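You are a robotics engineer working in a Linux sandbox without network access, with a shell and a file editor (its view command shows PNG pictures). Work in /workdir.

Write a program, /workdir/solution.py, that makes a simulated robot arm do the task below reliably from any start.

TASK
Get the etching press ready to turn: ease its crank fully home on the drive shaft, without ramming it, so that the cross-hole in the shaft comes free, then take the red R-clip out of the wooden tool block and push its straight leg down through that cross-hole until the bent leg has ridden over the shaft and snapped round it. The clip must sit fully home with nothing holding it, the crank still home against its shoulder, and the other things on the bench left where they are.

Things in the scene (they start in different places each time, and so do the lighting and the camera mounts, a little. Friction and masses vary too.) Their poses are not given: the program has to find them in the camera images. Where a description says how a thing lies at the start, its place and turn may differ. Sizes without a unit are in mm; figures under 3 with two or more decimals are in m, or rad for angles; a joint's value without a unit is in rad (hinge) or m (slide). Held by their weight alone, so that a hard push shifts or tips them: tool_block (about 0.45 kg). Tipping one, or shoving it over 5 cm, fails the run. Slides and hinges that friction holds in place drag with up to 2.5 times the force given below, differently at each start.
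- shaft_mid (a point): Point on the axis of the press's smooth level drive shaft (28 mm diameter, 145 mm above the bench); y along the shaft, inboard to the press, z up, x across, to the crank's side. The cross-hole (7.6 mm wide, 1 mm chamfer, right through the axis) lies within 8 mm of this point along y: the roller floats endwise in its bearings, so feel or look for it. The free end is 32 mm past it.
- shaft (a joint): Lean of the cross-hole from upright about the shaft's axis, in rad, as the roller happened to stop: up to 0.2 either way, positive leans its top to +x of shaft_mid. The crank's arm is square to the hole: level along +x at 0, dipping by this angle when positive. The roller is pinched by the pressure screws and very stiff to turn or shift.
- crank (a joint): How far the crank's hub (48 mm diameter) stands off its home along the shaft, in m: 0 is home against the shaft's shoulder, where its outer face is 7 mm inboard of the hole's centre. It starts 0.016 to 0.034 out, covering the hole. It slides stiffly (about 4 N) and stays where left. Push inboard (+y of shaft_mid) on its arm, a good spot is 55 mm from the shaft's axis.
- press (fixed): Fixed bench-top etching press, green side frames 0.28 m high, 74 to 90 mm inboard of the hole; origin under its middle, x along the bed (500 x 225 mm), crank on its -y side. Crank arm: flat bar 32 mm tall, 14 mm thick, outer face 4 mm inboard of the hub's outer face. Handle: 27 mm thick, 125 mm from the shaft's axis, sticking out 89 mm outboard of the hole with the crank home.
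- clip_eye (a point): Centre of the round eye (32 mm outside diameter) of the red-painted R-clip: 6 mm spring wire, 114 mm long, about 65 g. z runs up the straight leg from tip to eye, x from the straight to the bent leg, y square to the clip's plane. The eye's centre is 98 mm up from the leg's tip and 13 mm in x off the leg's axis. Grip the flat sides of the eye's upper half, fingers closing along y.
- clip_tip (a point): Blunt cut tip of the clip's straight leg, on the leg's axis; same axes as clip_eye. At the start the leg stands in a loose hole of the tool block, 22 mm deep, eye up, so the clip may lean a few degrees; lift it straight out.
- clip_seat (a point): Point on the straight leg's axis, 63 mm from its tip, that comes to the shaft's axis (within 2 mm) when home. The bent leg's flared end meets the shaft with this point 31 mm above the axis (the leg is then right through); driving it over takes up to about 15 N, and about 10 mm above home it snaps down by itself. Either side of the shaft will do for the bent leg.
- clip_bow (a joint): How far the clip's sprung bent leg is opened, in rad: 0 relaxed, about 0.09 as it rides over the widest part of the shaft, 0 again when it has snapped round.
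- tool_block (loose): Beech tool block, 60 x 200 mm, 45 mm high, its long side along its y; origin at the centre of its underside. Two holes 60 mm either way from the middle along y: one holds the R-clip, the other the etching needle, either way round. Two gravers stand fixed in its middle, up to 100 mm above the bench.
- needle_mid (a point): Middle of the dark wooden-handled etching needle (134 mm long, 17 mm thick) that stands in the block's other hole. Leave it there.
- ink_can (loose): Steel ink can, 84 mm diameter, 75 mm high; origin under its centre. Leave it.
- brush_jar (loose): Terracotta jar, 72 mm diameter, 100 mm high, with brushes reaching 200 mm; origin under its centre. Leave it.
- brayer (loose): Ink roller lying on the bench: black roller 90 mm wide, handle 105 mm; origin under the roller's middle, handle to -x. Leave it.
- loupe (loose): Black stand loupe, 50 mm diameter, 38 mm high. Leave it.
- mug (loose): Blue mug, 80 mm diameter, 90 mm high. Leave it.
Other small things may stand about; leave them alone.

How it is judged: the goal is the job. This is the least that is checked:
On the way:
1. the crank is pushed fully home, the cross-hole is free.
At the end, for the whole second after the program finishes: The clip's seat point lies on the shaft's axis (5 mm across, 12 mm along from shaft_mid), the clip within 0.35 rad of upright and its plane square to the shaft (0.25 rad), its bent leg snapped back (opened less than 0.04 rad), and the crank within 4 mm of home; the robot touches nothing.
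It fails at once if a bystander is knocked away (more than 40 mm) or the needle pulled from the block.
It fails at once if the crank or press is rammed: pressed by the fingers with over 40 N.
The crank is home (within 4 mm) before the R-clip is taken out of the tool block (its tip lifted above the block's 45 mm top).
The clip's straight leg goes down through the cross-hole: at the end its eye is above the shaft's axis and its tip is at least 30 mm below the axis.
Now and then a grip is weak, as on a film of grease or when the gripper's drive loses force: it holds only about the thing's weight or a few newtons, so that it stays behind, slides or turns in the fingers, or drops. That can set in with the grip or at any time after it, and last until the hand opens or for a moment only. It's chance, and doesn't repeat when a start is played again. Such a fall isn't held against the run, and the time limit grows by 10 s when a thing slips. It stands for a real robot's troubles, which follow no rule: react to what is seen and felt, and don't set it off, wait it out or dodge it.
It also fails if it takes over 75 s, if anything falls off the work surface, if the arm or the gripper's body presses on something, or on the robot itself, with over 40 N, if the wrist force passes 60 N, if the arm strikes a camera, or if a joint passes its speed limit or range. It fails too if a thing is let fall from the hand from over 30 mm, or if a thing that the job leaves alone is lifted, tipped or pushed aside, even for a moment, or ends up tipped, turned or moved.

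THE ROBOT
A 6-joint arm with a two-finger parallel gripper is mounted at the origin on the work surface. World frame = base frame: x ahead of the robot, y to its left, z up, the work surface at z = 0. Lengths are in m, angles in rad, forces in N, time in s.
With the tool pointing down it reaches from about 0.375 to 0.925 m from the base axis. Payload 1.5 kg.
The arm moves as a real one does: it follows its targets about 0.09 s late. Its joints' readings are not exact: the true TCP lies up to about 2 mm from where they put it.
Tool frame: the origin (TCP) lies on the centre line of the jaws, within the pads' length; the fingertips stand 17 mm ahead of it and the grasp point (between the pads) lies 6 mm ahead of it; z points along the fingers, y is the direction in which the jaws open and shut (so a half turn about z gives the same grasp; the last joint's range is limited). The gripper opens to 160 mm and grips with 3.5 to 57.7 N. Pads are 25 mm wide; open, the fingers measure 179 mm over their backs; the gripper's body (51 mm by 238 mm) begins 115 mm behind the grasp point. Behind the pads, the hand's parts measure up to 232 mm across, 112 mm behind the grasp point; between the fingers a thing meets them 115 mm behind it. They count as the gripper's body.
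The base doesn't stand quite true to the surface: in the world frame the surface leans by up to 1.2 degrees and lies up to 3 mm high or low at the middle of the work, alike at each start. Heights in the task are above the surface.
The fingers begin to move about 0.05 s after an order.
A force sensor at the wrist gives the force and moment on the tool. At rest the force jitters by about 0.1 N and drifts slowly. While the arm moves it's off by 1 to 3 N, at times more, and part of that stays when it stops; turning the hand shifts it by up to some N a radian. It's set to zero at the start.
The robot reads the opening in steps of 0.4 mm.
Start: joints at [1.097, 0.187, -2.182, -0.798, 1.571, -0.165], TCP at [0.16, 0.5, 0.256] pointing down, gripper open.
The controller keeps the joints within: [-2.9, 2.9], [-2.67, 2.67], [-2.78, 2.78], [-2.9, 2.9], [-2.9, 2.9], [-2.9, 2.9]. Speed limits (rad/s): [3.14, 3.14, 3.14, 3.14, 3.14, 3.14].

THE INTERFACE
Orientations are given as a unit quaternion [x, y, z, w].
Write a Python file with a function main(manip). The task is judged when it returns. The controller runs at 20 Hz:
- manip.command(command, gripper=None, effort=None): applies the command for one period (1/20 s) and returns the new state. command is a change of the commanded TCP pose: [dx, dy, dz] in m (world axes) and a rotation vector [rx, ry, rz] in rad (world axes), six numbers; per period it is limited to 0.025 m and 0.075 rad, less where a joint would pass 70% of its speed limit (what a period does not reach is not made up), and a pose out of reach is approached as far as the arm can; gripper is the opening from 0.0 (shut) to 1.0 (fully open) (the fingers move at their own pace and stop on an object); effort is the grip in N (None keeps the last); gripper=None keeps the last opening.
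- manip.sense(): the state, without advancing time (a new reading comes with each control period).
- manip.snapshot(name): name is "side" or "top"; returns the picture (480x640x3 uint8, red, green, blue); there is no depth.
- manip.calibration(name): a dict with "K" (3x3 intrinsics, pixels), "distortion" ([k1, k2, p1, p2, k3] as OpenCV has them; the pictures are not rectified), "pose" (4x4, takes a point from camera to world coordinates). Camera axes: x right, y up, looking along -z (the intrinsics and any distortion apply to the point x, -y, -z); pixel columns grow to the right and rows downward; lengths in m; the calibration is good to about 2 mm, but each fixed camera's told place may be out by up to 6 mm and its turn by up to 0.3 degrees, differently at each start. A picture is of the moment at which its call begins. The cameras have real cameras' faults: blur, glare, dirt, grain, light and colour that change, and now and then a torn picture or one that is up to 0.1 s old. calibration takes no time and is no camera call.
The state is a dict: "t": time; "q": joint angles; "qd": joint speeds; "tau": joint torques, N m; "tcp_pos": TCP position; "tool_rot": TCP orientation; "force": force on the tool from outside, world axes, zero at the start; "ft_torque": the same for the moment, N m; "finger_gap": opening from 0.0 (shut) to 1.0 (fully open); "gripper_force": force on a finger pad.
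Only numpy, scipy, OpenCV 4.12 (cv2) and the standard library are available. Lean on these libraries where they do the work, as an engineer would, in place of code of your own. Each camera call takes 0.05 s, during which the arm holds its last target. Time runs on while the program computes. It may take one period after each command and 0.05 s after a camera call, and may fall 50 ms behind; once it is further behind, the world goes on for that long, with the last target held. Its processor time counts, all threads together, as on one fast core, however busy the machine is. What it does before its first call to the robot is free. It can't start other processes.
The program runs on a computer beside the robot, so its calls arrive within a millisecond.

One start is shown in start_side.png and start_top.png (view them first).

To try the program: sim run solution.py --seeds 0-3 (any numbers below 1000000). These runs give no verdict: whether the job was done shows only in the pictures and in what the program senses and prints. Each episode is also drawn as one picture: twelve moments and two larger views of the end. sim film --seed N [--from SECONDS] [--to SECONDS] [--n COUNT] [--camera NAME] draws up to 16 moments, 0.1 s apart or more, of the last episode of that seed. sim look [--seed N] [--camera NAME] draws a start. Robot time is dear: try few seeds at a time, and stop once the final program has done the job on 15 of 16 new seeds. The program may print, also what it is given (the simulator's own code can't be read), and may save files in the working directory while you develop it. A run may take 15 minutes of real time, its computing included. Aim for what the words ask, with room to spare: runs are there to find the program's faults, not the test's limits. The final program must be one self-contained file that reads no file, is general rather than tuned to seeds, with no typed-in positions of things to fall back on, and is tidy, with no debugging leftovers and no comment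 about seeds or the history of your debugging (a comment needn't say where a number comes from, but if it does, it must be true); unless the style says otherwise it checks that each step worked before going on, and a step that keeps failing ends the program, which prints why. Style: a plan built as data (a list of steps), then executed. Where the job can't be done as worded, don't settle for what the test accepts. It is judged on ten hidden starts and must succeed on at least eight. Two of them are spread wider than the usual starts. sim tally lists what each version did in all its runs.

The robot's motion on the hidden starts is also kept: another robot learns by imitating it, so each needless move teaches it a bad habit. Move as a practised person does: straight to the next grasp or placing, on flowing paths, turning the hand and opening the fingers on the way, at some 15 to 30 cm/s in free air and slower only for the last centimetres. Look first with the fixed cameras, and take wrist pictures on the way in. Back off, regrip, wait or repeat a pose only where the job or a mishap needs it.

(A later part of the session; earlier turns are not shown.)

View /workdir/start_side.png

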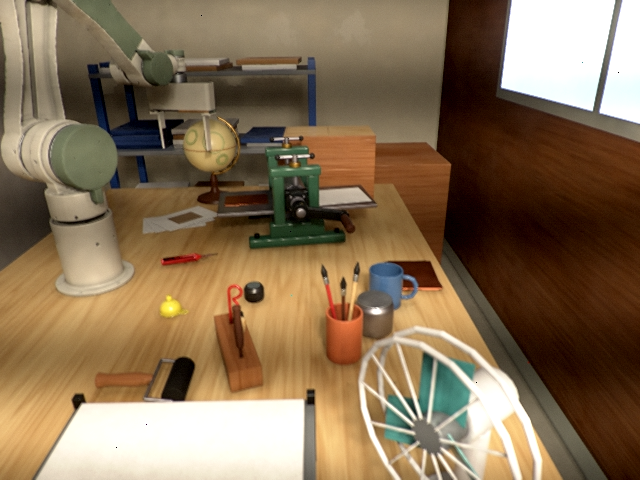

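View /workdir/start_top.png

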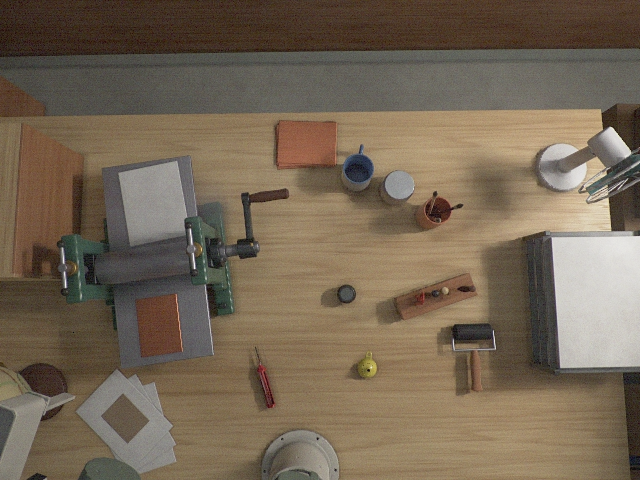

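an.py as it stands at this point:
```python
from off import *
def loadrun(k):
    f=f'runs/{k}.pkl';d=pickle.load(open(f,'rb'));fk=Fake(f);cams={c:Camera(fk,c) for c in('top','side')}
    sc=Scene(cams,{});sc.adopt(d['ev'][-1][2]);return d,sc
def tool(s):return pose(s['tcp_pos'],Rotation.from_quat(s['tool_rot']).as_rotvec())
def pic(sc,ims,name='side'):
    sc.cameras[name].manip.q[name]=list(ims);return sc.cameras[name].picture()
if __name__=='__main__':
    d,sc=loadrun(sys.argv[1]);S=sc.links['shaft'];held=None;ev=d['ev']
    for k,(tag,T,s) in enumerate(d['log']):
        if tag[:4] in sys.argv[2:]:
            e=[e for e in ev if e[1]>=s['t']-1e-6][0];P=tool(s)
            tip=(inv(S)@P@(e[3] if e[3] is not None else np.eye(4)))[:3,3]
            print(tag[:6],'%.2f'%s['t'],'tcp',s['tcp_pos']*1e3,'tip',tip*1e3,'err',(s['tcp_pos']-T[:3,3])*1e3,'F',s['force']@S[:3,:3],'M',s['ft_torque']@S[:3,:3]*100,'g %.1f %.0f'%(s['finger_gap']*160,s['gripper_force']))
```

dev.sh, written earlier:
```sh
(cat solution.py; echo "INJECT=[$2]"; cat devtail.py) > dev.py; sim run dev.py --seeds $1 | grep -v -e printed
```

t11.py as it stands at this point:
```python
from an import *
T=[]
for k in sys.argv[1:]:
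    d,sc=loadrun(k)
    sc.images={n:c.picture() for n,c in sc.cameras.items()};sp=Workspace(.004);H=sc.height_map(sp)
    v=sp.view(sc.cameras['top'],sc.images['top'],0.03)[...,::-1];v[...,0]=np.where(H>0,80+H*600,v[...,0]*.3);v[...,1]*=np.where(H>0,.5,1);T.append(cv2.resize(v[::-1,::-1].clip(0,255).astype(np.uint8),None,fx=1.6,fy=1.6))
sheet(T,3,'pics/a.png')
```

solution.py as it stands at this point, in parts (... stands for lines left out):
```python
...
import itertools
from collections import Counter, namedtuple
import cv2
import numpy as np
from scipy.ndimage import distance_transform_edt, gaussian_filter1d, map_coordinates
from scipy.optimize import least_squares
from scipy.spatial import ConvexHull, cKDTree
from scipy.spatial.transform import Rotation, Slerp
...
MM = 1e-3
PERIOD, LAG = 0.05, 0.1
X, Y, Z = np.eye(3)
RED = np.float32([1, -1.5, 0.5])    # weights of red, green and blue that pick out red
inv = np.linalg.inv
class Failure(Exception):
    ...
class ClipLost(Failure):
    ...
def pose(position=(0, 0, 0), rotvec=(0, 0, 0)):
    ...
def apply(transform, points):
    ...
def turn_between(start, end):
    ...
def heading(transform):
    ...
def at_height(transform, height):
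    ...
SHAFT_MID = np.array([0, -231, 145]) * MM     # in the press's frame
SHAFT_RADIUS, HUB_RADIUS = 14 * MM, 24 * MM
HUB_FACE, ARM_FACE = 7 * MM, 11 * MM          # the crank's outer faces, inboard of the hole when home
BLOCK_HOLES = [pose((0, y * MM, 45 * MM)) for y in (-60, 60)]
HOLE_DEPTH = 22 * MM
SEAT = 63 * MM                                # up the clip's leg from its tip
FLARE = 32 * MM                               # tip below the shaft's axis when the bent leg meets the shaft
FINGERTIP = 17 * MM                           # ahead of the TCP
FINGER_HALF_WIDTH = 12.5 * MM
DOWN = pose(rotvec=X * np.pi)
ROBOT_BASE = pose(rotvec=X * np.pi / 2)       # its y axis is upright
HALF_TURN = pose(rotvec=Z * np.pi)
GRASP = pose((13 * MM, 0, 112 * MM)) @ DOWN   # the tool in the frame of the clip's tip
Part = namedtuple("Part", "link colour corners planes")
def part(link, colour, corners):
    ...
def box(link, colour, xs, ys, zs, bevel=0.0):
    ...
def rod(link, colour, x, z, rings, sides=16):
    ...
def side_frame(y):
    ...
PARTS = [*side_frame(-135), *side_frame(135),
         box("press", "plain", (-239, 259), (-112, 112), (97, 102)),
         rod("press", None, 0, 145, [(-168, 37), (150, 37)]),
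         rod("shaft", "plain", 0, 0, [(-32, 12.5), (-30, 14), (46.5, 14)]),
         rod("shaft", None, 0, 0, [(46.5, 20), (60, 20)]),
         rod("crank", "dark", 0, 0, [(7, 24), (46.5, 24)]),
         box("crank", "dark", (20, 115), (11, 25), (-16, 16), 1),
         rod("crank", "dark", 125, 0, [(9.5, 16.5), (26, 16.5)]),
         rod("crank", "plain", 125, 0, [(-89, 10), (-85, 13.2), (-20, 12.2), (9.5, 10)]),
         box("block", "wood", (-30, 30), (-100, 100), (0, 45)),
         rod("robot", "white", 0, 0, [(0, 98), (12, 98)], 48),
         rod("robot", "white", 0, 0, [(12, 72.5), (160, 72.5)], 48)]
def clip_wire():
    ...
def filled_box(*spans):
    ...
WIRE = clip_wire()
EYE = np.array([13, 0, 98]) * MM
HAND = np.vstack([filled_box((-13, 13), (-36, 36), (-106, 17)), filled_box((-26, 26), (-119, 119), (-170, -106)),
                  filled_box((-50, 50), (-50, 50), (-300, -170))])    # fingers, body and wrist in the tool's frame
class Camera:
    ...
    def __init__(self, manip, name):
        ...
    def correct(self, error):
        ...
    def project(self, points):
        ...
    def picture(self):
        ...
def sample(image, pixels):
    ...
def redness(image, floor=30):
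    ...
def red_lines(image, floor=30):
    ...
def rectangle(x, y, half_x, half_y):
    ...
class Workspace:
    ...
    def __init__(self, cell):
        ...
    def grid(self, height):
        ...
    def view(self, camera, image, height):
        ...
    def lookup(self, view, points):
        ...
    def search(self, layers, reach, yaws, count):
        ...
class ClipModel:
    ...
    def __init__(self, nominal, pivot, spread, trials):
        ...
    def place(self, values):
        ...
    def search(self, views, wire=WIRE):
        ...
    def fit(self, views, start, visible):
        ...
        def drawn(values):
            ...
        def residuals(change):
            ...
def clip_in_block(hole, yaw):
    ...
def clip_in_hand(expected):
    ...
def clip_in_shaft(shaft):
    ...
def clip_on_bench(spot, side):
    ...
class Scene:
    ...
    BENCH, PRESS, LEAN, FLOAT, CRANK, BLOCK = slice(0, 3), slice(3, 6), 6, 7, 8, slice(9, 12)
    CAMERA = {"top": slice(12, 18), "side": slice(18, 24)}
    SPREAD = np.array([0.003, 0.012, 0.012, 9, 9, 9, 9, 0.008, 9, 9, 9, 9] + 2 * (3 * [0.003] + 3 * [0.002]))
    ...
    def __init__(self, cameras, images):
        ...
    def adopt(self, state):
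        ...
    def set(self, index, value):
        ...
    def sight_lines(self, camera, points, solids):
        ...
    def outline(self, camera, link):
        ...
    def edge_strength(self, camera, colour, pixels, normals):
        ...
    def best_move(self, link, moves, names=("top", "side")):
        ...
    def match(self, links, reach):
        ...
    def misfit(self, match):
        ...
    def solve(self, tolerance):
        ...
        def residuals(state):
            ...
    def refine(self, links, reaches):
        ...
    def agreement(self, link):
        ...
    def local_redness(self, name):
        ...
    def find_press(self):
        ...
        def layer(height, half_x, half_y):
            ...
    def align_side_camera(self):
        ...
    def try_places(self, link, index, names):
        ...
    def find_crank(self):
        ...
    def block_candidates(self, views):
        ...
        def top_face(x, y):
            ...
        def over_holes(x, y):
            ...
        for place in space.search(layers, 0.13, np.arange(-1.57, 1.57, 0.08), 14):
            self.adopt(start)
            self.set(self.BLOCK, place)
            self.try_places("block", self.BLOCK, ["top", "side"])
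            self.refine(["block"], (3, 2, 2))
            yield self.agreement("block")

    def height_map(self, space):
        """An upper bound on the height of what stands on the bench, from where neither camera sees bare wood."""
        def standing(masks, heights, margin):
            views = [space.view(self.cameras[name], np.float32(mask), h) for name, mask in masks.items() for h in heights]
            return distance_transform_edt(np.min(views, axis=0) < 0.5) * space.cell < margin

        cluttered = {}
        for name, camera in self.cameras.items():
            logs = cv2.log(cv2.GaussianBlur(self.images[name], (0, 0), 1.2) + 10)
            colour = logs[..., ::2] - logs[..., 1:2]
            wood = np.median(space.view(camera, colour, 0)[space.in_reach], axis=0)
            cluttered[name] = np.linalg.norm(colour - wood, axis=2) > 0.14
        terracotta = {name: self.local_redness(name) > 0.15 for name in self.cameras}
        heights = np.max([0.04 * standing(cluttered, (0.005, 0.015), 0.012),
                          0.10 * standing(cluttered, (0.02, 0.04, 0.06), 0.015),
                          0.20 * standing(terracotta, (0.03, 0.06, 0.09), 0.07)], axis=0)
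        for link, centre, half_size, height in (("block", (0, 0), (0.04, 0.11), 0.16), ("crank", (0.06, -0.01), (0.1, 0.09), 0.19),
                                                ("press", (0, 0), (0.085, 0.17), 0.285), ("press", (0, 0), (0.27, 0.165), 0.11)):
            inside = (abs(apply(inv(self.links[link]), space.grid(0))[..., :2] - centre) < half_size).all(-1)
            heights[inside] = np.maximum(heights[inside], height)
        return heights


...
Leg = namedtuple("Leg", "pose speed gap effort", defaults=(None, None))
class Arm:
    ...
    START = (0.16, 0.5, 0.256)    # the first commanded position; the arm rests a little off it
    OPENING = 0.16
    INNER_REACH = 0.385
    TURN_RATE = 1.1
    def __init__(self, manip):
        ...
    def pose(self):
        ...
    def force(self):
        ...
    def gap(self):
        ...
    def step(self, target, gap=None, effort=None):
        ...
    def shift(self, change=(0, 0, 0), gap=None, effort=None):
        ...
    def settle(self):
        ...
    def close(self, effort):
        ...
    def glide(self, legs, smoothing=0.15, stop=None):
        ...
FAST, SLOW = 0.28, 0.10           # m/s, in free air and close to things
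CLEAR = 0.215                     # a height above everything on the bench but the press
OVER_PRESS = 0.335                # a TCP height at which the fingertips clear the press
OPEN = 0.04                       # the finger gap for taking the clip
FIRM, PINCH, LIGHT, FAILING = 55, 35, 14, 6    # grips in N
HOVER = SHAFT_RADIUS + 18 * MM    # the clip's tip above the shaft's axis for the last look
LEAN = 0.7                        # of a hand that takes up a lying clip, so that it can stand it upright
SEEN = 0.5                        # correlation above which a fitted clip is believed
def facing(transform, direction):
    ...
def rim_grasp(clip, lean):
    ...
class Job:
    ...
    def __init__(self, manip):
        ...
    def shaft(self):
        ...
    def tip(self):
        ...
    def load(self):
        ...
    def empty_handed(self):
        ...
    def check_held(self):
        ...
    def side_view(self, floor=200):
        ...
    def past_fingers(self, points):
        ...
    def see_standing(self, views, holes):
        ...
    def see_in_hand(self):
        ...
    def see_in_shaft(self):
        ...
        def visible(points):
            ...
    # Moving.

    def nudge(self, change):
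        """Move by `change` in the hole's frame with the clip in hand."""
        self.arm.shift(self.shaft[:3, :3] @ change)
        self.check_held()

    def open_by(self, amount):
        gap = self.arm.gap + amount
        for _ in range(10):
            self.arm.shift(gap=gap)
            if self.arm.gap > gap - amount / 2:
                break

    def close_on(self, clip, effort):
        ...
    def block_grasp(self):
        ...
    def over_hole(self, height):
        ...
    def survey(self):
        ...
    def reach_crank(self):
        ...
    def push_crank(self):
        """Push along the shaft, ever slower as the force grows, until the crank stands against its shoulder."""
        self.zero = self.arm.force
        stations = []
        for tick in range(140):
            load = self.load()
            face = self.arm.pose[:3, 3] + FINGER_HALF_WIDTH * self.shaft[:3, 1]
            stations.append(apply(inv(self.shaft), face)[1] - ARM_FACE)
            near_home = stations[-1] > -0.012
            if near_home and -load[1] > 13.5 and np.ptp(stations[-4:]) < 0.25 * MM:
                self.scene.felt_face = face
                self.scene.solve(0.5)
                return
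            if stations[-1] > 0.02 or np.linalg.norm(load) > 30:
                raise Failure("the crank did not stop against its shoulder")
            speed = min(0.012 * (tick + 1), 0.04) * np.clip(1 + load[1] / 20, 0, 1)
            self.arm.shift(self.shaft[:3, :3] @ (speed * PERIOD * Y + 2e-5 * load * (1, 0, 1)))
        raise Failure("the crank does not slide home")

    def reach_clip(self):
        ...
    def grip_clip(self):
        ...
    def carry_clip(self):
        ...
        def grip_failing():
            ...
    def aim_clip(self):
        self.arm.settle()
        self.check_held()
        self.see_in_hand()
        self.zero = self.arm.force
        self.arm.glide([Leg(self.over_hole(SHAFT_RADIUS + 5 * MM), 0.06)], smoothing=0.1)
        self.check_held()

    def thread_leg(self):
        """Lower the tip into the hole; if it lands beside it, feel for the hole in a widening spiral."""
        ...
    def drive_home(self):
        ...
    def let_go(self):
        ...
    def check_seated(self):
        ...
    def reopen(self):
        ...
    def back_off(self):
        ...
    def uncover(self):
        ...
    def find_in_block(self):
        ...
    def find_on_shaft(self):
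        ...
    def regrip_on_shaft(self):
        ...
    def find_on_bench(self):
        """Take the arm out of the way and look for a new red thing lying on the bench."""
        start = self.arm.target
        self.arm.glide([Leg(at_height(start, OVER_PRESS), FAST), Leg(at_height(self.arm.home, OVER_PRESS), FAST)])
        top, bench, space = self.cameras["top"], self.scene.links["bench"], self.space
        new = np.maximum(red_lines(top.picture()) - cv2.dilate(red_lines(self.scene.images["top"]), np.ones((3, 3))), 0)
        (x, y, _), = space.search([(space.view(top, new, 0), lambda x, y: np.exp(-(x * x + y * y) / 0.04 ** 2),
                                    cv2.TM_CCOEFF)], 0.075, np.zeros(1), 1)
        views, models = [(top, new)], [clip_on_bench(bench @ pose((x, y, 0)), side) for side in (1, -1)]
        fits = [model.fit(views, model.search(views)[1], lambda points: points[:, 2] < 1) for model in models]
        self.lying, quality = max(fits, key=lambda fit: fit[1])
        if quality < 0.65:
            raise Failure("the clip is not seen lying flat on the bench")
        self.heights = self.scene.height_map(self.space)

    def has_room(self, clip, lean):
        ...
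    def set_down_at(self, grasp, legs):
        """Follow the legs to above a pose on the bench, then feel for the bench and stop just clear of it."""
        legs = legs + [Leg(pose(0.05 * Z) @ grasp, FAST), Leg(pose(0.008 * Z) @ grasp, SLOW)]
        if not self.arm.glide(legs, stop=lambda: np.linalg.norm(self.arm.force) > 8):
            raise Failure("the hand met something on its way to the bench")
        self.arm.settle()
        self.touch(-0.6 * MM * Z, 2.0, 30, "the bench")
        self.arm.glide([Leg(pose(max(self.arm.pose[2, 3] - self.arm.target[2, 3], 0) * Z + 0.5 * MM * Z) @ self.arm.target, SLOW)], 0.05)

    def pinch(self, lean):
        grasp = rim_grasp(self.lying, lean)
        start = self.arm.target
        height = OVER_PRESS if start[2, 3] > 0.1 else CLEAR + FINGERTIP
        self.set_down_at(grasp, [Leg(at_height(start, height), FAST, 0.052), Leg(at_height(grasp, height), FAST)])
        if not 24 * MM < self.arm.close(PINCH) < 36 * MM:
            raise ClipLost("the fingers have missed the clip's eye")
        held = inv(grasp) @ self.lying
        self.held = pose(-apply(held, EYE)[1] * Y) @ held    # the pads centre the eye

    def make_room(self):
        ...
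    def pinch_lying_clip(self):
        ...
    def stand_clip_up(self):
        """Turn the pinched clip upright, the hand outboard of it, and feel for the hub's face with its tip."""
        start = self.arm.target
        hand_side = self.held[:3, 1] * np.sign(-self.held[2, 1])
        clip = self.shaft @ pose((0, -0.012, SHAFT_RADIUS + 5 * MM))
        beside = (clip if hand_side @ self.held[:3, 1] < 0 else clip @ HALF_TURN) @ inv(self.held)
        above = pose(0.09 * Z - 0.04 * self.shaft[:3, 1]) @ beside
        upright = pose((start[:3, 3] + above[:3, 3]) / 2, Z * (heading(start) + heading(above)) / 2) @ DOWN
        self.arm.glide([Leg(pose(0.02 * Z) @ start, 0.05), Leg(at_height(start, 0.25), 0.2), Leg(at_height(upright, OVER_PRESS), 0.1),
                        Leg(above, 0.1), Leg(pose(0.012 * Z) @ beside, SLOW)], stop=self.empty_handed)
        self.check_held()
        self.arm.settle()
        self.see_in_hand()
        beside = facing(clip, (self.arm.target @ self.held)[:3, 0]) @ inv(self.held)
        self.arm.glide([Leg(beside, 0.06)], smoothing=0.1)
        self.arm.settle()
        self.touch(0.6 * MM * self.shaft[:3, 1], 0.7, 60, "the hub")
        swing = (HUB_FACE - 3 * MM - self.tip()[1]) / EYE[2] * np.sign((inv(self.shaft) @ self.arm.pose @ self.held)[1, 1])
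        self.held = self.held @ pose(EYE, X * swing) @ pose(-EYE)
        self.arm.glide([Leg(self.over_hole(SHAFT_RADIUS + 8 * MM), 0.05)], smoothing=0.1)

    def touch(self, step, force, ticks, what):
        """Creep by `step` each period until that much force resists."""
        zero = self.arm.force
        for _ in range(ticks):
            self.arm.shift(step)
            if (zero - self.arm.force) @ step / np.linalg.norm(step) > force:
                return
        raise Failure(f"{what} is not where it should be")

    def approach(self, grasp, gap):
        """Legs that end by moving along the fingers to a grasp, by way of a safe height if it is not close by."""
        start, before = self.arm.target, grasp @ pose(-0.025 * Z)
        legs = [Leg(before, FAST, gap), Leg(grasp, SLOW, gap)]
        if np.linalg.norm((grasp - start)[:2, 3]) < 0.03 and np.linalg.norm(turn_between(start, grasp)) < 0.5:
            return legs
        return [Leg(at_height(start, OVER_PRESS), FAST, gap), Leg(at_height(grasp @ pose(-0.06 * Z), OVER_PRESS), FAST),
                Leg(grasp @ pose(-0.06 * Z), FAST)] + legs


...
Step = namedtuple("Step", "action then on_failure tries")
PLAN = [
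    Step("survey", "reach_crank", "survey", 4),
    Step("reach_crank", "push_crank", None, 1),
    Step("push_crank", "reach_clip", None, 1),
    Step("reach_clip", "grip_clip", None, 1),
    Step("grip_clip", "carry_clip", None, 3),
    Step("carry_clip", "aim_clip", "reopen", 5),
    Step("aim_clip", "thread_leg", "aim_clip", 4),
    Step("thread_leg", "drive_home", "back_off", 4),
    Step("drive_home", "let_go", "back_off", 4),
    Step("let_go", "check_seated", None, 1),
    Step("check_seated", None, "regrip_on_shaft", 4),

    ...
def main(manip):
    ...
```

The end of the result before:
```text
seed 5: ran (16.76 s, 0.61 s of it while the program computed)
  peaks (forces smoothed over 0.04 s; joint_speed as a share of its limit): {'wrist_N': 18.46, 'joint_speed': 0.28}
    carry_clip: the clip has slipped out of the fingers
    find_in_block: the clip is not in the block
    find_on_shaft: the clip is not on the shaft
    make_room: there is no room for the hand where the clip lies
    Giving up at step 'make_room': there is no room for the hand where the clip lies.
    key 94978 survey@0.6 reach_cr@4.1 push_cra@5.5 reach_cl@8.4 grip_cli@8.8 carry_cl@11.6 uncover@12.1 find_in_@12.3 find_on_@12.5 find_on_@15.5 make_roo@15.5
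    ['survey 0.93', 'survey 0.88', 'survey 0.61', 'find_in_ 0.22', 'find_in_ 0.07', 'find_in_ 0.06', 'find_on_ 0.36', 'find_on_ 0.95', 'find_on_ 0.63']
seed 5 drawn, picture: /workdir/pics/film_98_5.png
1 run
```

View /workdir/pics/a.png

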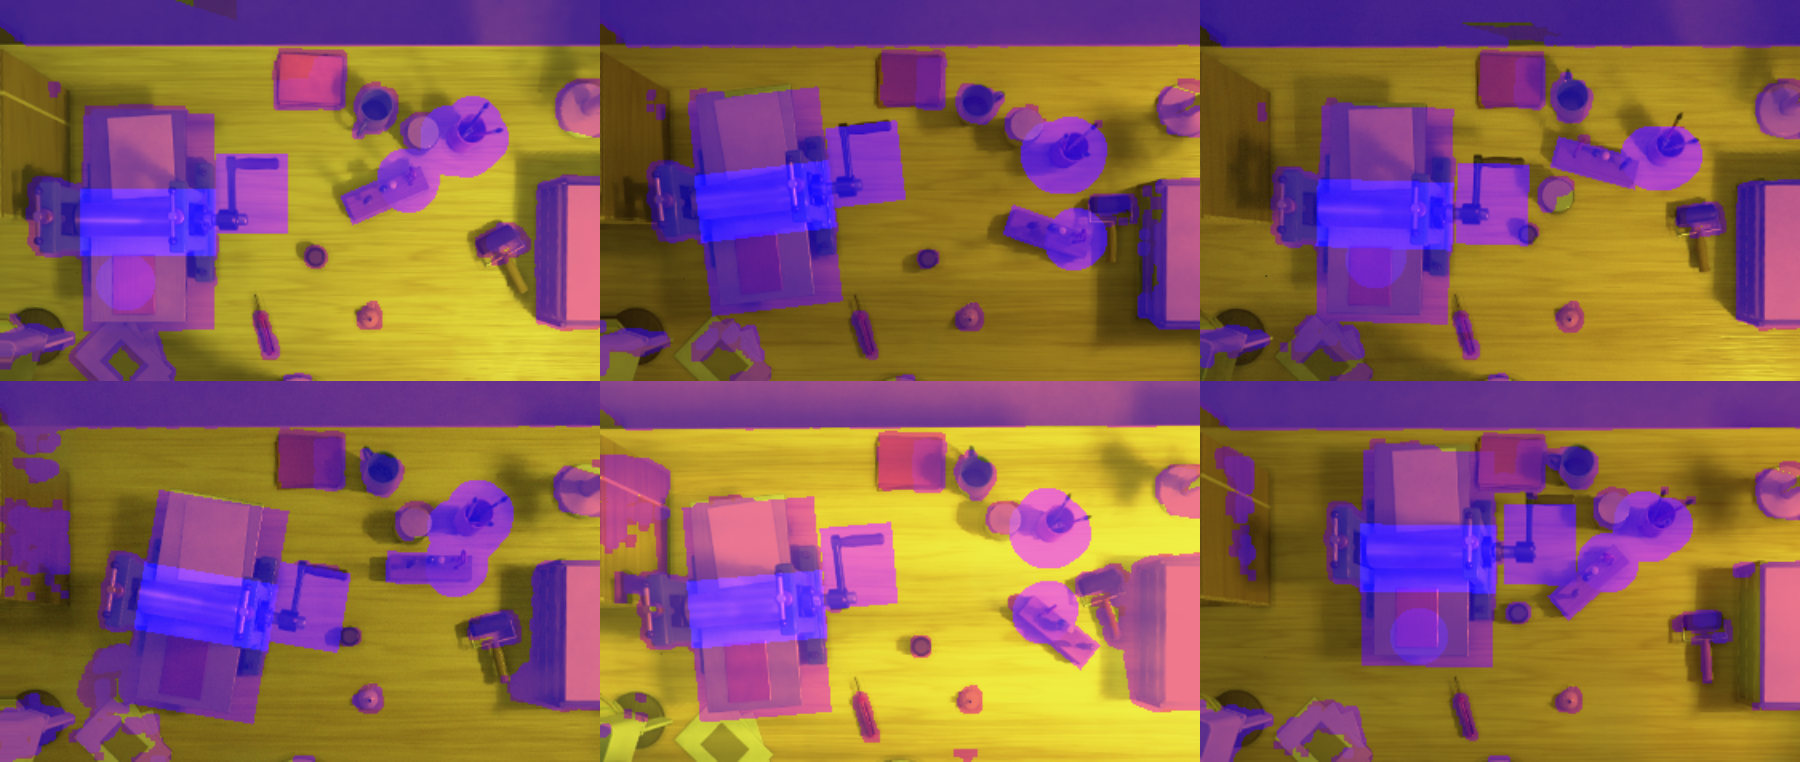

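```bash
cd /workdir; python3 - <<'E'
s=open('solution.py').read()
s=s.replace("def height_map(self, space):","def height_map(self, space, needle_y):")
s=s.replace('''        terracotta = {name: self.local_redness(name) > 0.15 for name in self.cameras}
''','''        terracotta = {name: cv2.medianBlur(np.uint8(self.local_redness(name) > 0.15), 13) for name in self.cameras}
''')
a=s.index("        for link, centre, half_size, height in");b=s.index("            heights[inside] =")
s=s[:a]+'''        known = [("block", (-30, -100), (30, 100), 100), ("block", (-18, needle_y - 18), (18, needle_y + 18), 158),
                 ("crank", (-24, -32), (142, 60), 188), ("crank", (108, -89), (142, 26), 188),
                 ("press", (-74, -168), (74, 152), 284), ("press", (-239, -156), (259, 156), 105)]
        for link, low, high, height in known:
            local = apply(inv(self.links[link]), space.grid(0.145 * (link == "crank")))[..., :2] / MM
            inside = ((local > np.subtract(low, 6)) & (local < np.add(high, 6))).all(-1)
'''+s[b:].replace("np.maximum(heights[inside], height)","np.maximum(heights[inside], height * MM)")
s=s.replace("self.scene.height_map(self.space)","self.scene.height_map(space, -60 * np.sign(self.standing[1, 3]))")
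s=s.replace("standing(terracotta, (0.03, 0.06, 0.09), 0.07)","standing(terracotta, (0.03, 0.06), 0.07)")
open('solution.py','w').write(s)
E
sed -i 's/sc.height_map(sp)/sc.height_map(sp,-60*np.sign(d["ev"][0][5][1,3]))/' t11.py; python3 t11.py 94978 14316 68802 11043 62472 4368 ;sh dev.sh 8-8 "(0.1,'carry_clip',48,8)";sh dev.sh 11-11 "(0.1,'carry_clip',42,8)"
```

```text
seed 8: ran (29.02 s, 0.42 s of it while the program computed)
  peaks (forces smoothed over 0.04 s; joint_speed as a share of its limit): {'wrist_N': 54.43, 'joint_speed': 0.28}
    carry_clip: the clip has slipped out of the fingers
    find_in_block: the clip is not in the block
    find_on_shaft: the clip is not on the shaft
    pinch_lying_clip: the hand met something on its way to the bench
    Giving up at step 'pinch_lying_clip': the hand met something on its way to the bench.
    key 14316 survey@0.5 reach_cr@4.4 push_cra@5.8 reach_cl@9.4 grip_cli@9.8 carry_cl@12.9 uncover@13.4 find_in_@13.5 find_on_@13.7 find_on_@17.0 make_roo@27.5 pinch_ly@27.7
    ['survey 0.93', 'find_in_ 0.25', 'find_on_ 0.30', 'find_on_ 0.90', 'find_on_ 0.62']
seed 8 drawn, picture: /workdir/pics/film_99_8.png
1 run
seed 11: ran (29.32 s, 0.57 s of it while the program computed)
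  peaks (forces smoothed over 0.04 s; joint_speed as a share of its limit): {'wrist_N': 30.78, 'joint_speed': 0.33}
    carry_clip: the clip has slipped out of the fingers
    find_in_block: the clip is not in the block
    find_on_shaft: the clip is not on the shaft
    pinch_lying_clip: the hand met something on its way to the bench
    Giving up at step 'pinch_lying_clip': the hand met something on its way to the bench.
    key 62472 survey@0.6 reach_cr@4.2 push_cra@5.5 reach_cl@9.5 grip_cli@9.9 carry_cl@12.7 uncover@13.2 find_in_@13.4 find_on_@13.6 find_on_@16.8 make_roo@27.8 pinch_ly@28.0
    ['survey 0.91', 'survey 0.63', 'find_in_ 0.14', 'find_in_ 0.14', 'find_in_ 0.14', 'find_on_ 0.25', 'find_on_ 0.66', 'find_on_ 0.94']
seed 11 drawn, picture: /workdir/pics/film_100_11.png
1 run
```

```bash
cd /workdir; python3 an.py 14316 make pinc | cut -c1-200 | awk '{l[NR]=$0} END{for(i=60;i<=NR;i++) if((i<125&&i%2==0)||i>NR-42)print l[i]}'
```

```text
make_r 19.98 tcp [604.3 -63.9 333.8] tip [ -77.6 -188.4  178.5] err [-7.4  6.9 -1.2] F [0.4 0.5 0.6] M [-0.1  0.8 -0.8] g 51.8 0
make_r 20.07 tcp [621.5 -85.4 333. ] tip [ -63.3 -207.2  177. ] err [-6.8  6.2 -0.5] F [0.4 0.9 1.1] M [-2.4 -0.  -1.2] g 51.8 0
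make_r 20.18 tcp [ 637.1 -105.   329.9] tip [ -50.2 -224.5  173. ] err [-5.3  4.6  1.5] F [0.4 0.1 1.1] M [-6.4 -3.4 -1.4] g 51.8 0
make_r 20.27 tcp [ 648.9 -120.2  320.8] tip [ -40.5 -237.7  163.5] err [-3.8  2.3  3.9] F [ 0.3 -0.7  1.6] M [-7.5 -3.2 -0.3] g 51.8 0
make_r 20.38 tcp [ 656.5 -129.7  304.8] tip [ -34.6 -246.   147.1] err [-1.9  0.1  6.7] F [ 0.1 -1.   1.4] M [-6.3 -0.3 -0.8] g 51.8 0
make_r 20.48 tcp [ 660.3 -133.9  282.6] tip [ -32.2 -249.6  124.7] err [-0.4 -1.4  9. ] F [-0.6  0.3  0.5] M [-4.6 -1.7 -0.7] g 51.8 0
make_r 20.57 tcp [ 660.6 -134.5  255.3] tip [ -33.1 -249.8   97.6] err [-0.5 -1.4  8.8] F [ 0.4  0.5 -0.1] M [-0.1  1.3 -1.4] g 51.8 0
make_r 20.68 tcp [ 660.2 -134.3  226.9] tip [ -34.6 -249.4   69.3] err [-0.9 -1.2  8.4] F [ 0.4  0.8 -0.1] M [ 1.   2.1 -0.9] g 51.8 0
make_r 20.77 tcp [ 660.3 -134.4  198.8] tip [ -35.7 -249.3   41.3] err [-0.9 -1.3  8.4] F [-0.3  1.1 -0.1] M [ 0.2  2.  -0.7] g 51.8 0
make_r 20.88 tcp [ 660.5 -134.5  170.9] tip [ -36.6 -249.2   13.3] err [-0.6 -1.3  8.4] F [0.2 0.8 0.1] M [0.3 2.1 0.3] g 51.8 0
make_r 20.98 tcp [ 660.6 -134.5  142.9] tip [ -37.7 -249.   -14.6] err [-0.6 -1.4  8.2] F [-0.5 -0.1  0.3] M [ 0.2  1.4 -0.7] g 51.8 0
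make_r 21.07 tcp [ 660.4 -134.5  115.5] tip [ -39.  -248.8  -41.9] err [-0.7 -1.3  7.1] F [-0.3  1.1 -0.3] M [ 0.3  2.  -1.2] g 51.8 0
make_r 21.18 tcp [ 660.  -134.4   90.4] tip [ -40.3 -248.5  -66.9] err [-1.1 -1.2  5.2] F [ 0.6  0.2 -0.5] M [ 0.6  1.6 -0.6] g 51.8 0
make_r 21.27 tcp [ 659.6 -134.2   69.5] tip [ -41.6 -248.2  -87.6] err [-1.5 -1.1  2.9] F [ 0.3  0.2 -0.3] M [-0.7 -0.1 -0.8] g 51.8 0
make_r 21.38 tcp [ 658.8 -133.9   53.1] tip [ -43.1 -247.7 -103.8] err [-2.3 -0.8  0.6] F [-0.4  1.  -1. ] M [ 2.3  2.4 -0.7] g 51.8 0
make_r 21.48 tcp [ 659.2 -134.    42. ] tip [ -43.1 -247.8 -115. ] err [-1.9 -0.9  0.1] F [-0.2  0.2 -0.5] M [ 0.3  2.  -0.9] g 51.8 0
make_r 21.57 tcp [ 660.2 -134.2   34.8] tip [ -42.5 -248.  -122.6] err [-0.9 -1.1  0.8] F [-0.1  0.4 -0.1] M [ 0.4  0.6 -0.1] g 51.8 0
make_r 21.68 tcp [ 660.4 -134.3   29.4] tip [ -42.4 -248.1 -128.1] err [-0.7 -1.2  0.7] F [-0.   0.6 -0.1] M [-0.3  2.2 -0.2] g 51.8 0
make_r 21.77 tcp [ 660.5 -134.    26.1] tip [ -42.4 -247.8 -131.4] err [-0.6 -0.8  0.2] F [-0.1  0.5 -0.3] M [ 0.3  2.1 -0.8] g 51.8 0
make_r 21.88 tcp [ 660.8 -133.6   25. ] tip [ -42.1 -247.5 -132.6] err [-0.3 -0.4  0. ] F [-0.2  0.6  0. ] M [ 0.4  2.3 -1.2] g 51.8 0
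make_r 21.98 tcp [ 661.1 -133.3   25. ] tip [ -41.8 -247.3 -132.7] err [-0.1 -0.2  0.2] F [-0.1  0.5  0.1] M [0.5 1.7 0.2] g 51.8 0
make_r 22.07 tcp [ 661.2 -133.2   25. ] tip [ -41.6 -247.3 -132.8] err [ 0.1 -0.1  0.8] F [-0.2  0.4  0.3] M [ 0.4  1.8 -0.3] g 51.8 0
make_r 22.18 tcp [ 661.1 -133.1   23.7] tip [ -41.8 -247.1 -134.1] err [-0.   0.   0.6] F [-0.2  0.4  0.1] M [ 0.5  2.2 -0.4] g 51.8 0
make_r 22.27 tcp [ 660.7 -133.    21.8] tip [ -42.3 -246.9 -135.8] err [-0.4  0.1 -0. ] F [-0.1  0.6 -0. ] M [ 1.2  2.5 -0.5] g 51.8 0
make_r 22.38 tcp [ 660.7 -133.    20.5] tip [ -42.4 -246.9 -137.1] err [-0.5  0.2 -0.1] F [-0.   0.4 -0.1] M [ 0.6  1.8 -1.1] g 51.8 0
make_r 22.48 tcp [ 660.7 -133.    19.3] tip [ -42.4 -246.9 -138.3] err [-0.4  0.1 -0.1] F [ 0.   0.5 -0. ] M [ 0.2  1.9 -0.8] g 51.8 0
make_r 22.57 tcp [ 660.7 -133.    18.1] tip [ -42.5 -246.9 -139.5] err [-0.4  0.1 -0.1] F [0.  0.5 0. ] M [ 0.5  1.3 -0.7] g 51.8 0
make_r 22.68 tcp [ 660.7 -133.    17.3] tip [ -42.5 -246.9 -140.4] err [-0.4  0.2  0.3] F [-3.1  1.6  4.7] M [33.5 65.6  2.9] g 51.8 2
make_r 22.77 tcp [ 660.8 -133.    17.2] tip [ -42.4 -247.1 -140.5] err [-0.3  0.2  0.8] F [-12.3   4.6  19.5] M [146.2 312.2  16.3] g 51.8 10
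make_r 22.88 tcp [ 660.8 -133.    17.2] tip [ -42.4 -247.1 -140.5] err [-0.3  0.2  0.4] F [-12.3   4.8  19.1] M [145.7 311.5  16.2] g 51.8 9
make_r 22.98 tcp [ 660.8 -133.    17.3] tip [ -42.4 -247.1 -140.4] err [-0.3  0.2 -0.5] F [-7.5  3.1 10.5] M [ 89.2 190.6  16.9] g 51.8 5
make_r 23.07 tcp [ 661.4 -132.8   17.3] tip [ -41.8 -246.8 -140.5] err [ 0.3  0.3 -0.5] F [0.7 1.8 2. ] M [17.5 -0.3 -1.1] g 47.6 1
make_r 23.18 tcp [ 661.2 -133.1   17.3] tip [ -42.  -247.1 -140.5] err [ 0.1  0.  -0.5] F [-1.1 -1.1  2. ] M [ 3.5 11.4  0.3] g 30.5 37
make_r 25.68 tcp [ 570.9 -132.    69.8] tip [-112.8 -187.8  -84.6] err [-0.2  1.1  6.8] F [ 0.4  0.5 -0.7] M [-0.8 -1.3 -0.5] g 30.5 35
make_r 25.73 tcp [ 570.5 -131.8   61.4] tip [-113.6 -187.5  -92.9] err [-0.7  1.3  5.6] F [-0.4  0.7 -1.5] M [ 1.3  1.9 -0.6] g 30.5 35
make_r 25.77 tcp [ 570.4 -131.8   54.5] tip [-113.9 -187.4  -99.8] err [-0.7  1.3  4.9] F [-0.1  0.8 -1.6] M [ 0.2  0.6 -0.3] g 30.5 35
make_r 25.82 tcp [ 570.7 -131.9   48.7] tip [-113.8 -187.6 -105.7] err [-0.4  1.2  4.5] F [ 0.2  0.3 -0.9] M [-0.7 -0.3 -0.2] g 30.5 35
make_r 25.88 tcp [ 571.  -132.    43.7] tip [-113.7 -187.7 -110.8] err [-0.1  1.1  4.3] F [ 0.2  0.4 -0.8] M [-0.9  0.1 -0.5] g 30.5 35
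make_r 25.93 tcp [ 571.3 -132.1   39.3] tip [-113.6 -187.8 -115.2] err [0.2 1.  4. ] F [-0.1  0.9 -0.9] M [ 0.2 -0.8 -0.4] g 30.5 35
make_r 25.98 tcp [ 571.4 -132.3   35.4] tip [-113.7 -188.  -119.2] err [0.3 0.8 3.4] F [ 0.1  0.7 -0.6] M [ 0.2 -0.9 -0.7] g 30.5 35
make_r 26.02 tcp [ 571.3 -132.5   31.9] tip [-113.9 -188.1 -122.7] err [0.2 0.6 2.7] F [ 0.6  0.6 -1.1] M [-1.4 -0.6  0.4] g 30.5 35
make_r 26.07 tcp [ 571.1 -132.6   29. ] tip [-114.2 -188.1 -125.5] err [0.  0.5 1.9] F [ 0.2  0.7 -1.1] M [-0.4  0.1  0.2] g 30.5 35
make_r 26.12 tcp [ 571.  -132.7   26.9] tip [-114.5 -188.1 -127.6] err [-0.1  0.4  1.2] F [-0.2  1.  -1.3] M [-0.2  0.3 -0.6] g 30.5 35
make_r 26.18 tcp [ 570.9 -132.8   25.4] tip [-114.6 -188.2 -129. ] err [-0.2  0.3  0.7] F [-0.1  0.7 -0.9] M [-0.1  1.3 -0.3] g 30.5 35
make_r 26.23 tcp [ 570.9 -132.9   24.6] tip [-114.6 -188.3 -129.8] err [-0.2  0.2  0.4] F [-0.1  0.8 -1. ] M [ 0.2  0.4 -0.8] g 30.5 35
make_r 26.27 tcp [ 571.  -133.    24.3] tip [-114.5 -188.4 -130.2] err [-0.1  0.1  0.3] F [ 0.1  0.6 -0.9] M [-0.  -0.2 -0.7] g 30.5 35
make_r 26.32 tcp [ 571.1 -133.1   24.2] tip [-114.4 -188.4 -130.4] err [-0.   0.1  0.3] F [ 0.1  0.8 -0.8] M [-0.2 -0.  -0.7] g 30.5 35
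make_r 26.38 tcp [ 571.1 -133.1   24.2] tip [-114.4 -188.5 -130.4] err [0.  0.  0.3] F [ 0.2  0.7 -0.9] M [-0.5 -0.  -0.3] g 30.5 35
make_r 26.43 tcp [ 571.1 -133.1   24.1] tip [-114.4 -188.5 -130.4] err [0.  0.  0.3] F [ 0.2  0.7 -0.6] M [ 0.5  0.5 -0.6] g 30.5 35
make_r 26.48 tcp [ 571.3 -133.2   24.1] tip [-114.3 -188.6 -130.5] err [ 0.2 -0.   0.8] F [ 0.2  0.6 -0.4] M [-0.4  0.3 -1. ] g 30.5 35
make_r 26.52 tcp [ 571.3 -133.2   23.5] tip [-114.3 -188.6 -131.1] err [ 0.2 -0.   0.9] F [ 0.4  0.9 -0.4] M [-1.1 -1.1 -0.8] g 30.5 35
make_r 26.57 tcp [ 571.1 -133.1   22.6] tip [-114.6 -188.5 -131.9] err [-0.   0.   0.6] F [-0.1  1.  -0.8] M [-0.6  0.3 -0. ] g 30.5 35
make_r 26.62 tcp [ 570.8 -133.    21.7] tip [-114.8 -188.3 -132.8] err [-0.3  0.1  0.2] F [ 0.1  0.8 -0.9] M [-0.5  0.4 -1.5] g 30.5 35
make_r 26.68 tcp [ 570.7 -133.    20.9] tip [-115.  -188.3 -133.5] err [-0.4  0.1  0. ] F [ 0.2  0.9 -0.8] M [-0.1  0.6 -0.4] g 30.5 35
make_r 26.73 tcp [ 570.7 -133.    20.2] tip [-115.  -188.3 -134.2] err [-0.4  0.2 -0.1] F [ 0.1  0.8 -0.6] M [-0.7 -0.5 -1. ] g 30.5 35
make_r 26.77 tcp [ 570.7 -133.    19.5] tip [-115.1 -188.3 -134.8] err [-0.4  0.2 -0.1] F [-0.   0.8 -0.6] M [-0.2  0.5 -0.6] g 30.5 35
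make_r 26.82 tcp [ 570.7 -133.    18.9] tip [-115.1 -188.3 -135.5] err [-0.4  0.1 -0.1] F [ 0.2  0.8 -0.8] M [-0.3 -0.2 -0.1] g 30.5 35
make_r 26.88 tcp [ 570.7 -133.    18.3] tip [-115.1 -188.3 -136.1] err [-0.4  0.1 -0.1] F [ 0.   0.9 -0.7] M [-0.3 -0.3 -0.6] g 30.5 35
make_r 26.93 tcp [ 570.7 -133.    17.7] tip [-115.1 -188.3 -136.7] err [-0.4  0.1 -0.1] F [-0.1  0.7 -0.6] M [-0.2 -0.6 -0.5] g 30.5 35
make_r 26.98 tcp [ 570.7 -133.    17.1] tip [-115.1 -188.2 -137.2] err [-0.4  0.2 -0.1] F [-0.   0.6 -0.7] M [-0.3 -0.1 -0.8] g 30.5 35
make_r 27.02 tcp [ 570.7 -133.    16.6] tip [-115.1 -188.3 -137.8] err [-0.4  0.1 -0.1] F [-0.1  0.8 -0.6] M [0.3 0.7 0.1] g 30.5 35
make_r 27.07 tcp [ 570.8 -133.    16.2] tip [-115.1 -188.4 -138.2] err [-0.3  0.1  0.2] F [-4.6  2.3  8.9] M [ 60.7 109.5   8.7] g 30.5 40
make_r 27.12 tcp [ 570.8 -133.    16.2] tip [-115.1 -188.4 -138.4] err [-0.3  0.1  0.7] F [-8.9  4.4 16.5] M [113.3 220.6  13.7] g 30.1 43
make_r 27.18 tcp [ 570.8 -133.    16.2] tip [-115.2 -188.4 -138.5] err [-0.3  0.1  0.7] F [-11.2   5.3  19.5] M [142.3 275.8  16. ] g 30.1 44
make_r 27.23 tcp [ 570.8 -133.    16.2] tip [-115.1 -188.4 -138.5] err [-0.3  0.1  0.6] F [-11.3   5.5  19.6] M [147.9 281.1  16.2] g 30.1 44
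make_r 27.27 tcp [ 570.8 -133.    16.2] tip [-115.1 -188.4 -138.5] err [-0.3  0.1  0.3] F [-11.3   5.4  19.6] M [143.  279.4  15.3] g 30.1 45
make_r 27.32 tcp [ 570.8 -133.    16.2] tip [-115.1 -188.4 -138.4] err [-0.3  0.1 -0.2] F [-9.3  4.7 15. ] M [120.4 231.6  15.3] g 30.1 43
make_r 27.38 tcp [ 570.8 -133.    16.2] tip [-115.1 -188.4 -138.3] err [-0.3  0.1 -0.4] F [-6.7  3.4  9.8] M [ 86.4 168.2  12.7] g 30.5 41
make_r 27.43 tcp [ 570.8 -133.    16.2] tip [-115.1 -188.4 -138.3] err [-0.3  0.1 -0.5] F [-5.2  2.8  7.4] M [ 66.  129.9   9.4] g 30.5 39
make_r 27.48 tcp [ 569.7 -134.6   16.3] tip [-116.5 -190.  -138.2] err [-1.4 -1.5 -0.4] F [-15.    1.7  18.7] M [ 60.2 358.5  21.8] g 34.7 9
make_r 27.52 tcp [ 567.7 -137.7   16.5] tip [-119.  -193.1 -137.9] err [-3.5 -4.6 -0.2] F [-29.3   0.7  35.5] M [ 82.7 708.9  46.3] g 42.7 18
pinch_ 27.57 tcp [ 566.3 -139.6   16.7] tip [-120.6 -194.9 -137.6] err [-4.8 -6.5 -0. ] F [-33.2   0.   39.2] M [ 64.7 799.2  54. ] g 47.6 19
pinch_ 27.62 tcp [ 565.6 -140.7   16.9] tip [-121.4 -195.9 -137.4] err [-5.5 -7.5  0.1] F [-34.6  -0.8  40.2] M [ 39.8 841.5  57.6] g 50.3 20
pinch_ 27.68 tcp [ 565.3 -141.    16.9] tip [-121.8 -196.2 -137.4] err [-5.8 -7.9  0.1] F [-35.2  -0.7  40.9] M [ 39.9 853.4  58.7] g 51.1 20
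pinch_ 27.73 tcp [ 565.2 -141.2   16.9] tip [-121.9 -196.3 -137.4] err [-5.9 -8.   0.2] F [-35.4  -0.8  40.9] M [ 40.9 859.1  59.5] g 51.4 20
```

```bash
cd /workdir; python3 - <<'E'
s=open('solution.py').read()
a=s.index('        self.touch(-0.6 * MM * Z');b=s.index("    def pinch(self")
s=s[:a]+'''        zero = self.arm.force
        self.creep(-0.3 * MM * Z, lambda: (self.arm.force - zero)[2] > 1.2, "the bench is not where it should be")
        self.creep(0.3 * MM * Z, lambda: np.linalg.norm(self.arm.force - zero) < 1, "the fingers do not come off the bench")
        self.arm.shift(0.3 * MM * Z)
        self.arm.settle()

'''+s[b:]
s=s.replace("Leg(pose(0.008 * Z) @ grasp, SLOW)","Leg(pose(0.006 * Z) @ grasp, SLOW)")
a=s.index("    def touch(self");b=s.index("    def approach(")
s=s[:a]+s[b:]
s=s.replace('''    def open_by(self''','''    def creep(self, step, arrived, complaint):
        """Move by `step` each period until arrived() is true."""
        for _ in range(55):
            self.arm.shift(step)
            if arrived():
                return
        raise Failure(complaint)

    def open_by(self''')
s=s.replace('''        self.touch(0.6 * MM * self.shaft[:3, 1], 0.7, 60, "the hub")
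''','''        self.zero = self.arm.force
        self.creep(0.6 * MM * self.shaft[:3, 1], lambda: self.load()[1] < -0.6, "the tip does not meet the hub")
''')
s=s.replace('''        hand_side = self.held[:3, 1] * np.sign(-self.held[2, 1])
''','').replace("hand_side @ self.held[:3, 1] < 0","self.held[2, 1] > 0")
open('solution.py','w').write(s)
E
sh dev.sh 8-8 "(0.1,'carry_clip',48,8)"
```

```text
seed 8: ran (65.24 s, 0.99 s of it while the program computed)
  peaks (forces smoothed over 0.04 s; joint_speed as a share of its limit): {'wrist_N': 15.32, 'joint_speed': 0.58}
    carry_clip: the clip has slipped out of the fingers
    find_in_block: the clip is not in the block
    find_on_shaft: the clip is not on the shaft
    pinch_lying_clip: the fingers have missed the clip's eye
    find_in_block: the clip is not in the block
    find_on_shaft: the clip is not on the shaft
    make_room: the clip has slipped out of the fingers
    find_in_block: the clip is not in the block
    find_on_shaft: the clip is not on the shaft
    stand_clip_up: the clip has slipped out of the fingers
    find_in_block: the clip is not in the block
    Giving up at step 'find_in_block': the clip is not in the block.
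    key 14316 survey@0.6 reach_cr@4.4 push_cra@5.9 reach_cl@9.4 grip_cli@9.8 carry_cl@12.9 uncover@13.4 find_in_@13.6 find_on_@13.8 find_on_@17.1 make_roo@28.3 pinch_ly@33.7 uncover@34.5 find_in_@34.7 find_on_@34.8 find_on_@39.5 make_roo@50.2 uncover@51.0 find_in_@51.1 find_on_@51.3 find_on_@55.9 make_roo@55.9 pinch_ly@62.6 stand_cl@62.9 uncover@63.7 find_in_@63.9
    ['survey 0.93', 'find_in_ 0.22', 'find_in_ 0.09', 'find_on_ -0.03', 'find_on_ 0.88', 'find_on_ 0.62', 'find_in_ 0.27', 'find_on_ 0.26', 'find_on_ 0.95', 'find_on_ 0.66', 'find_in_ 0.23', 'find_on_ 0.00', 'find_on_ 0.95', 'find_on_ 0.67', 'find_in_ 0.23']
seed 8 drawn, picture: /workdir/pics/film_101_8.png
1 run
```

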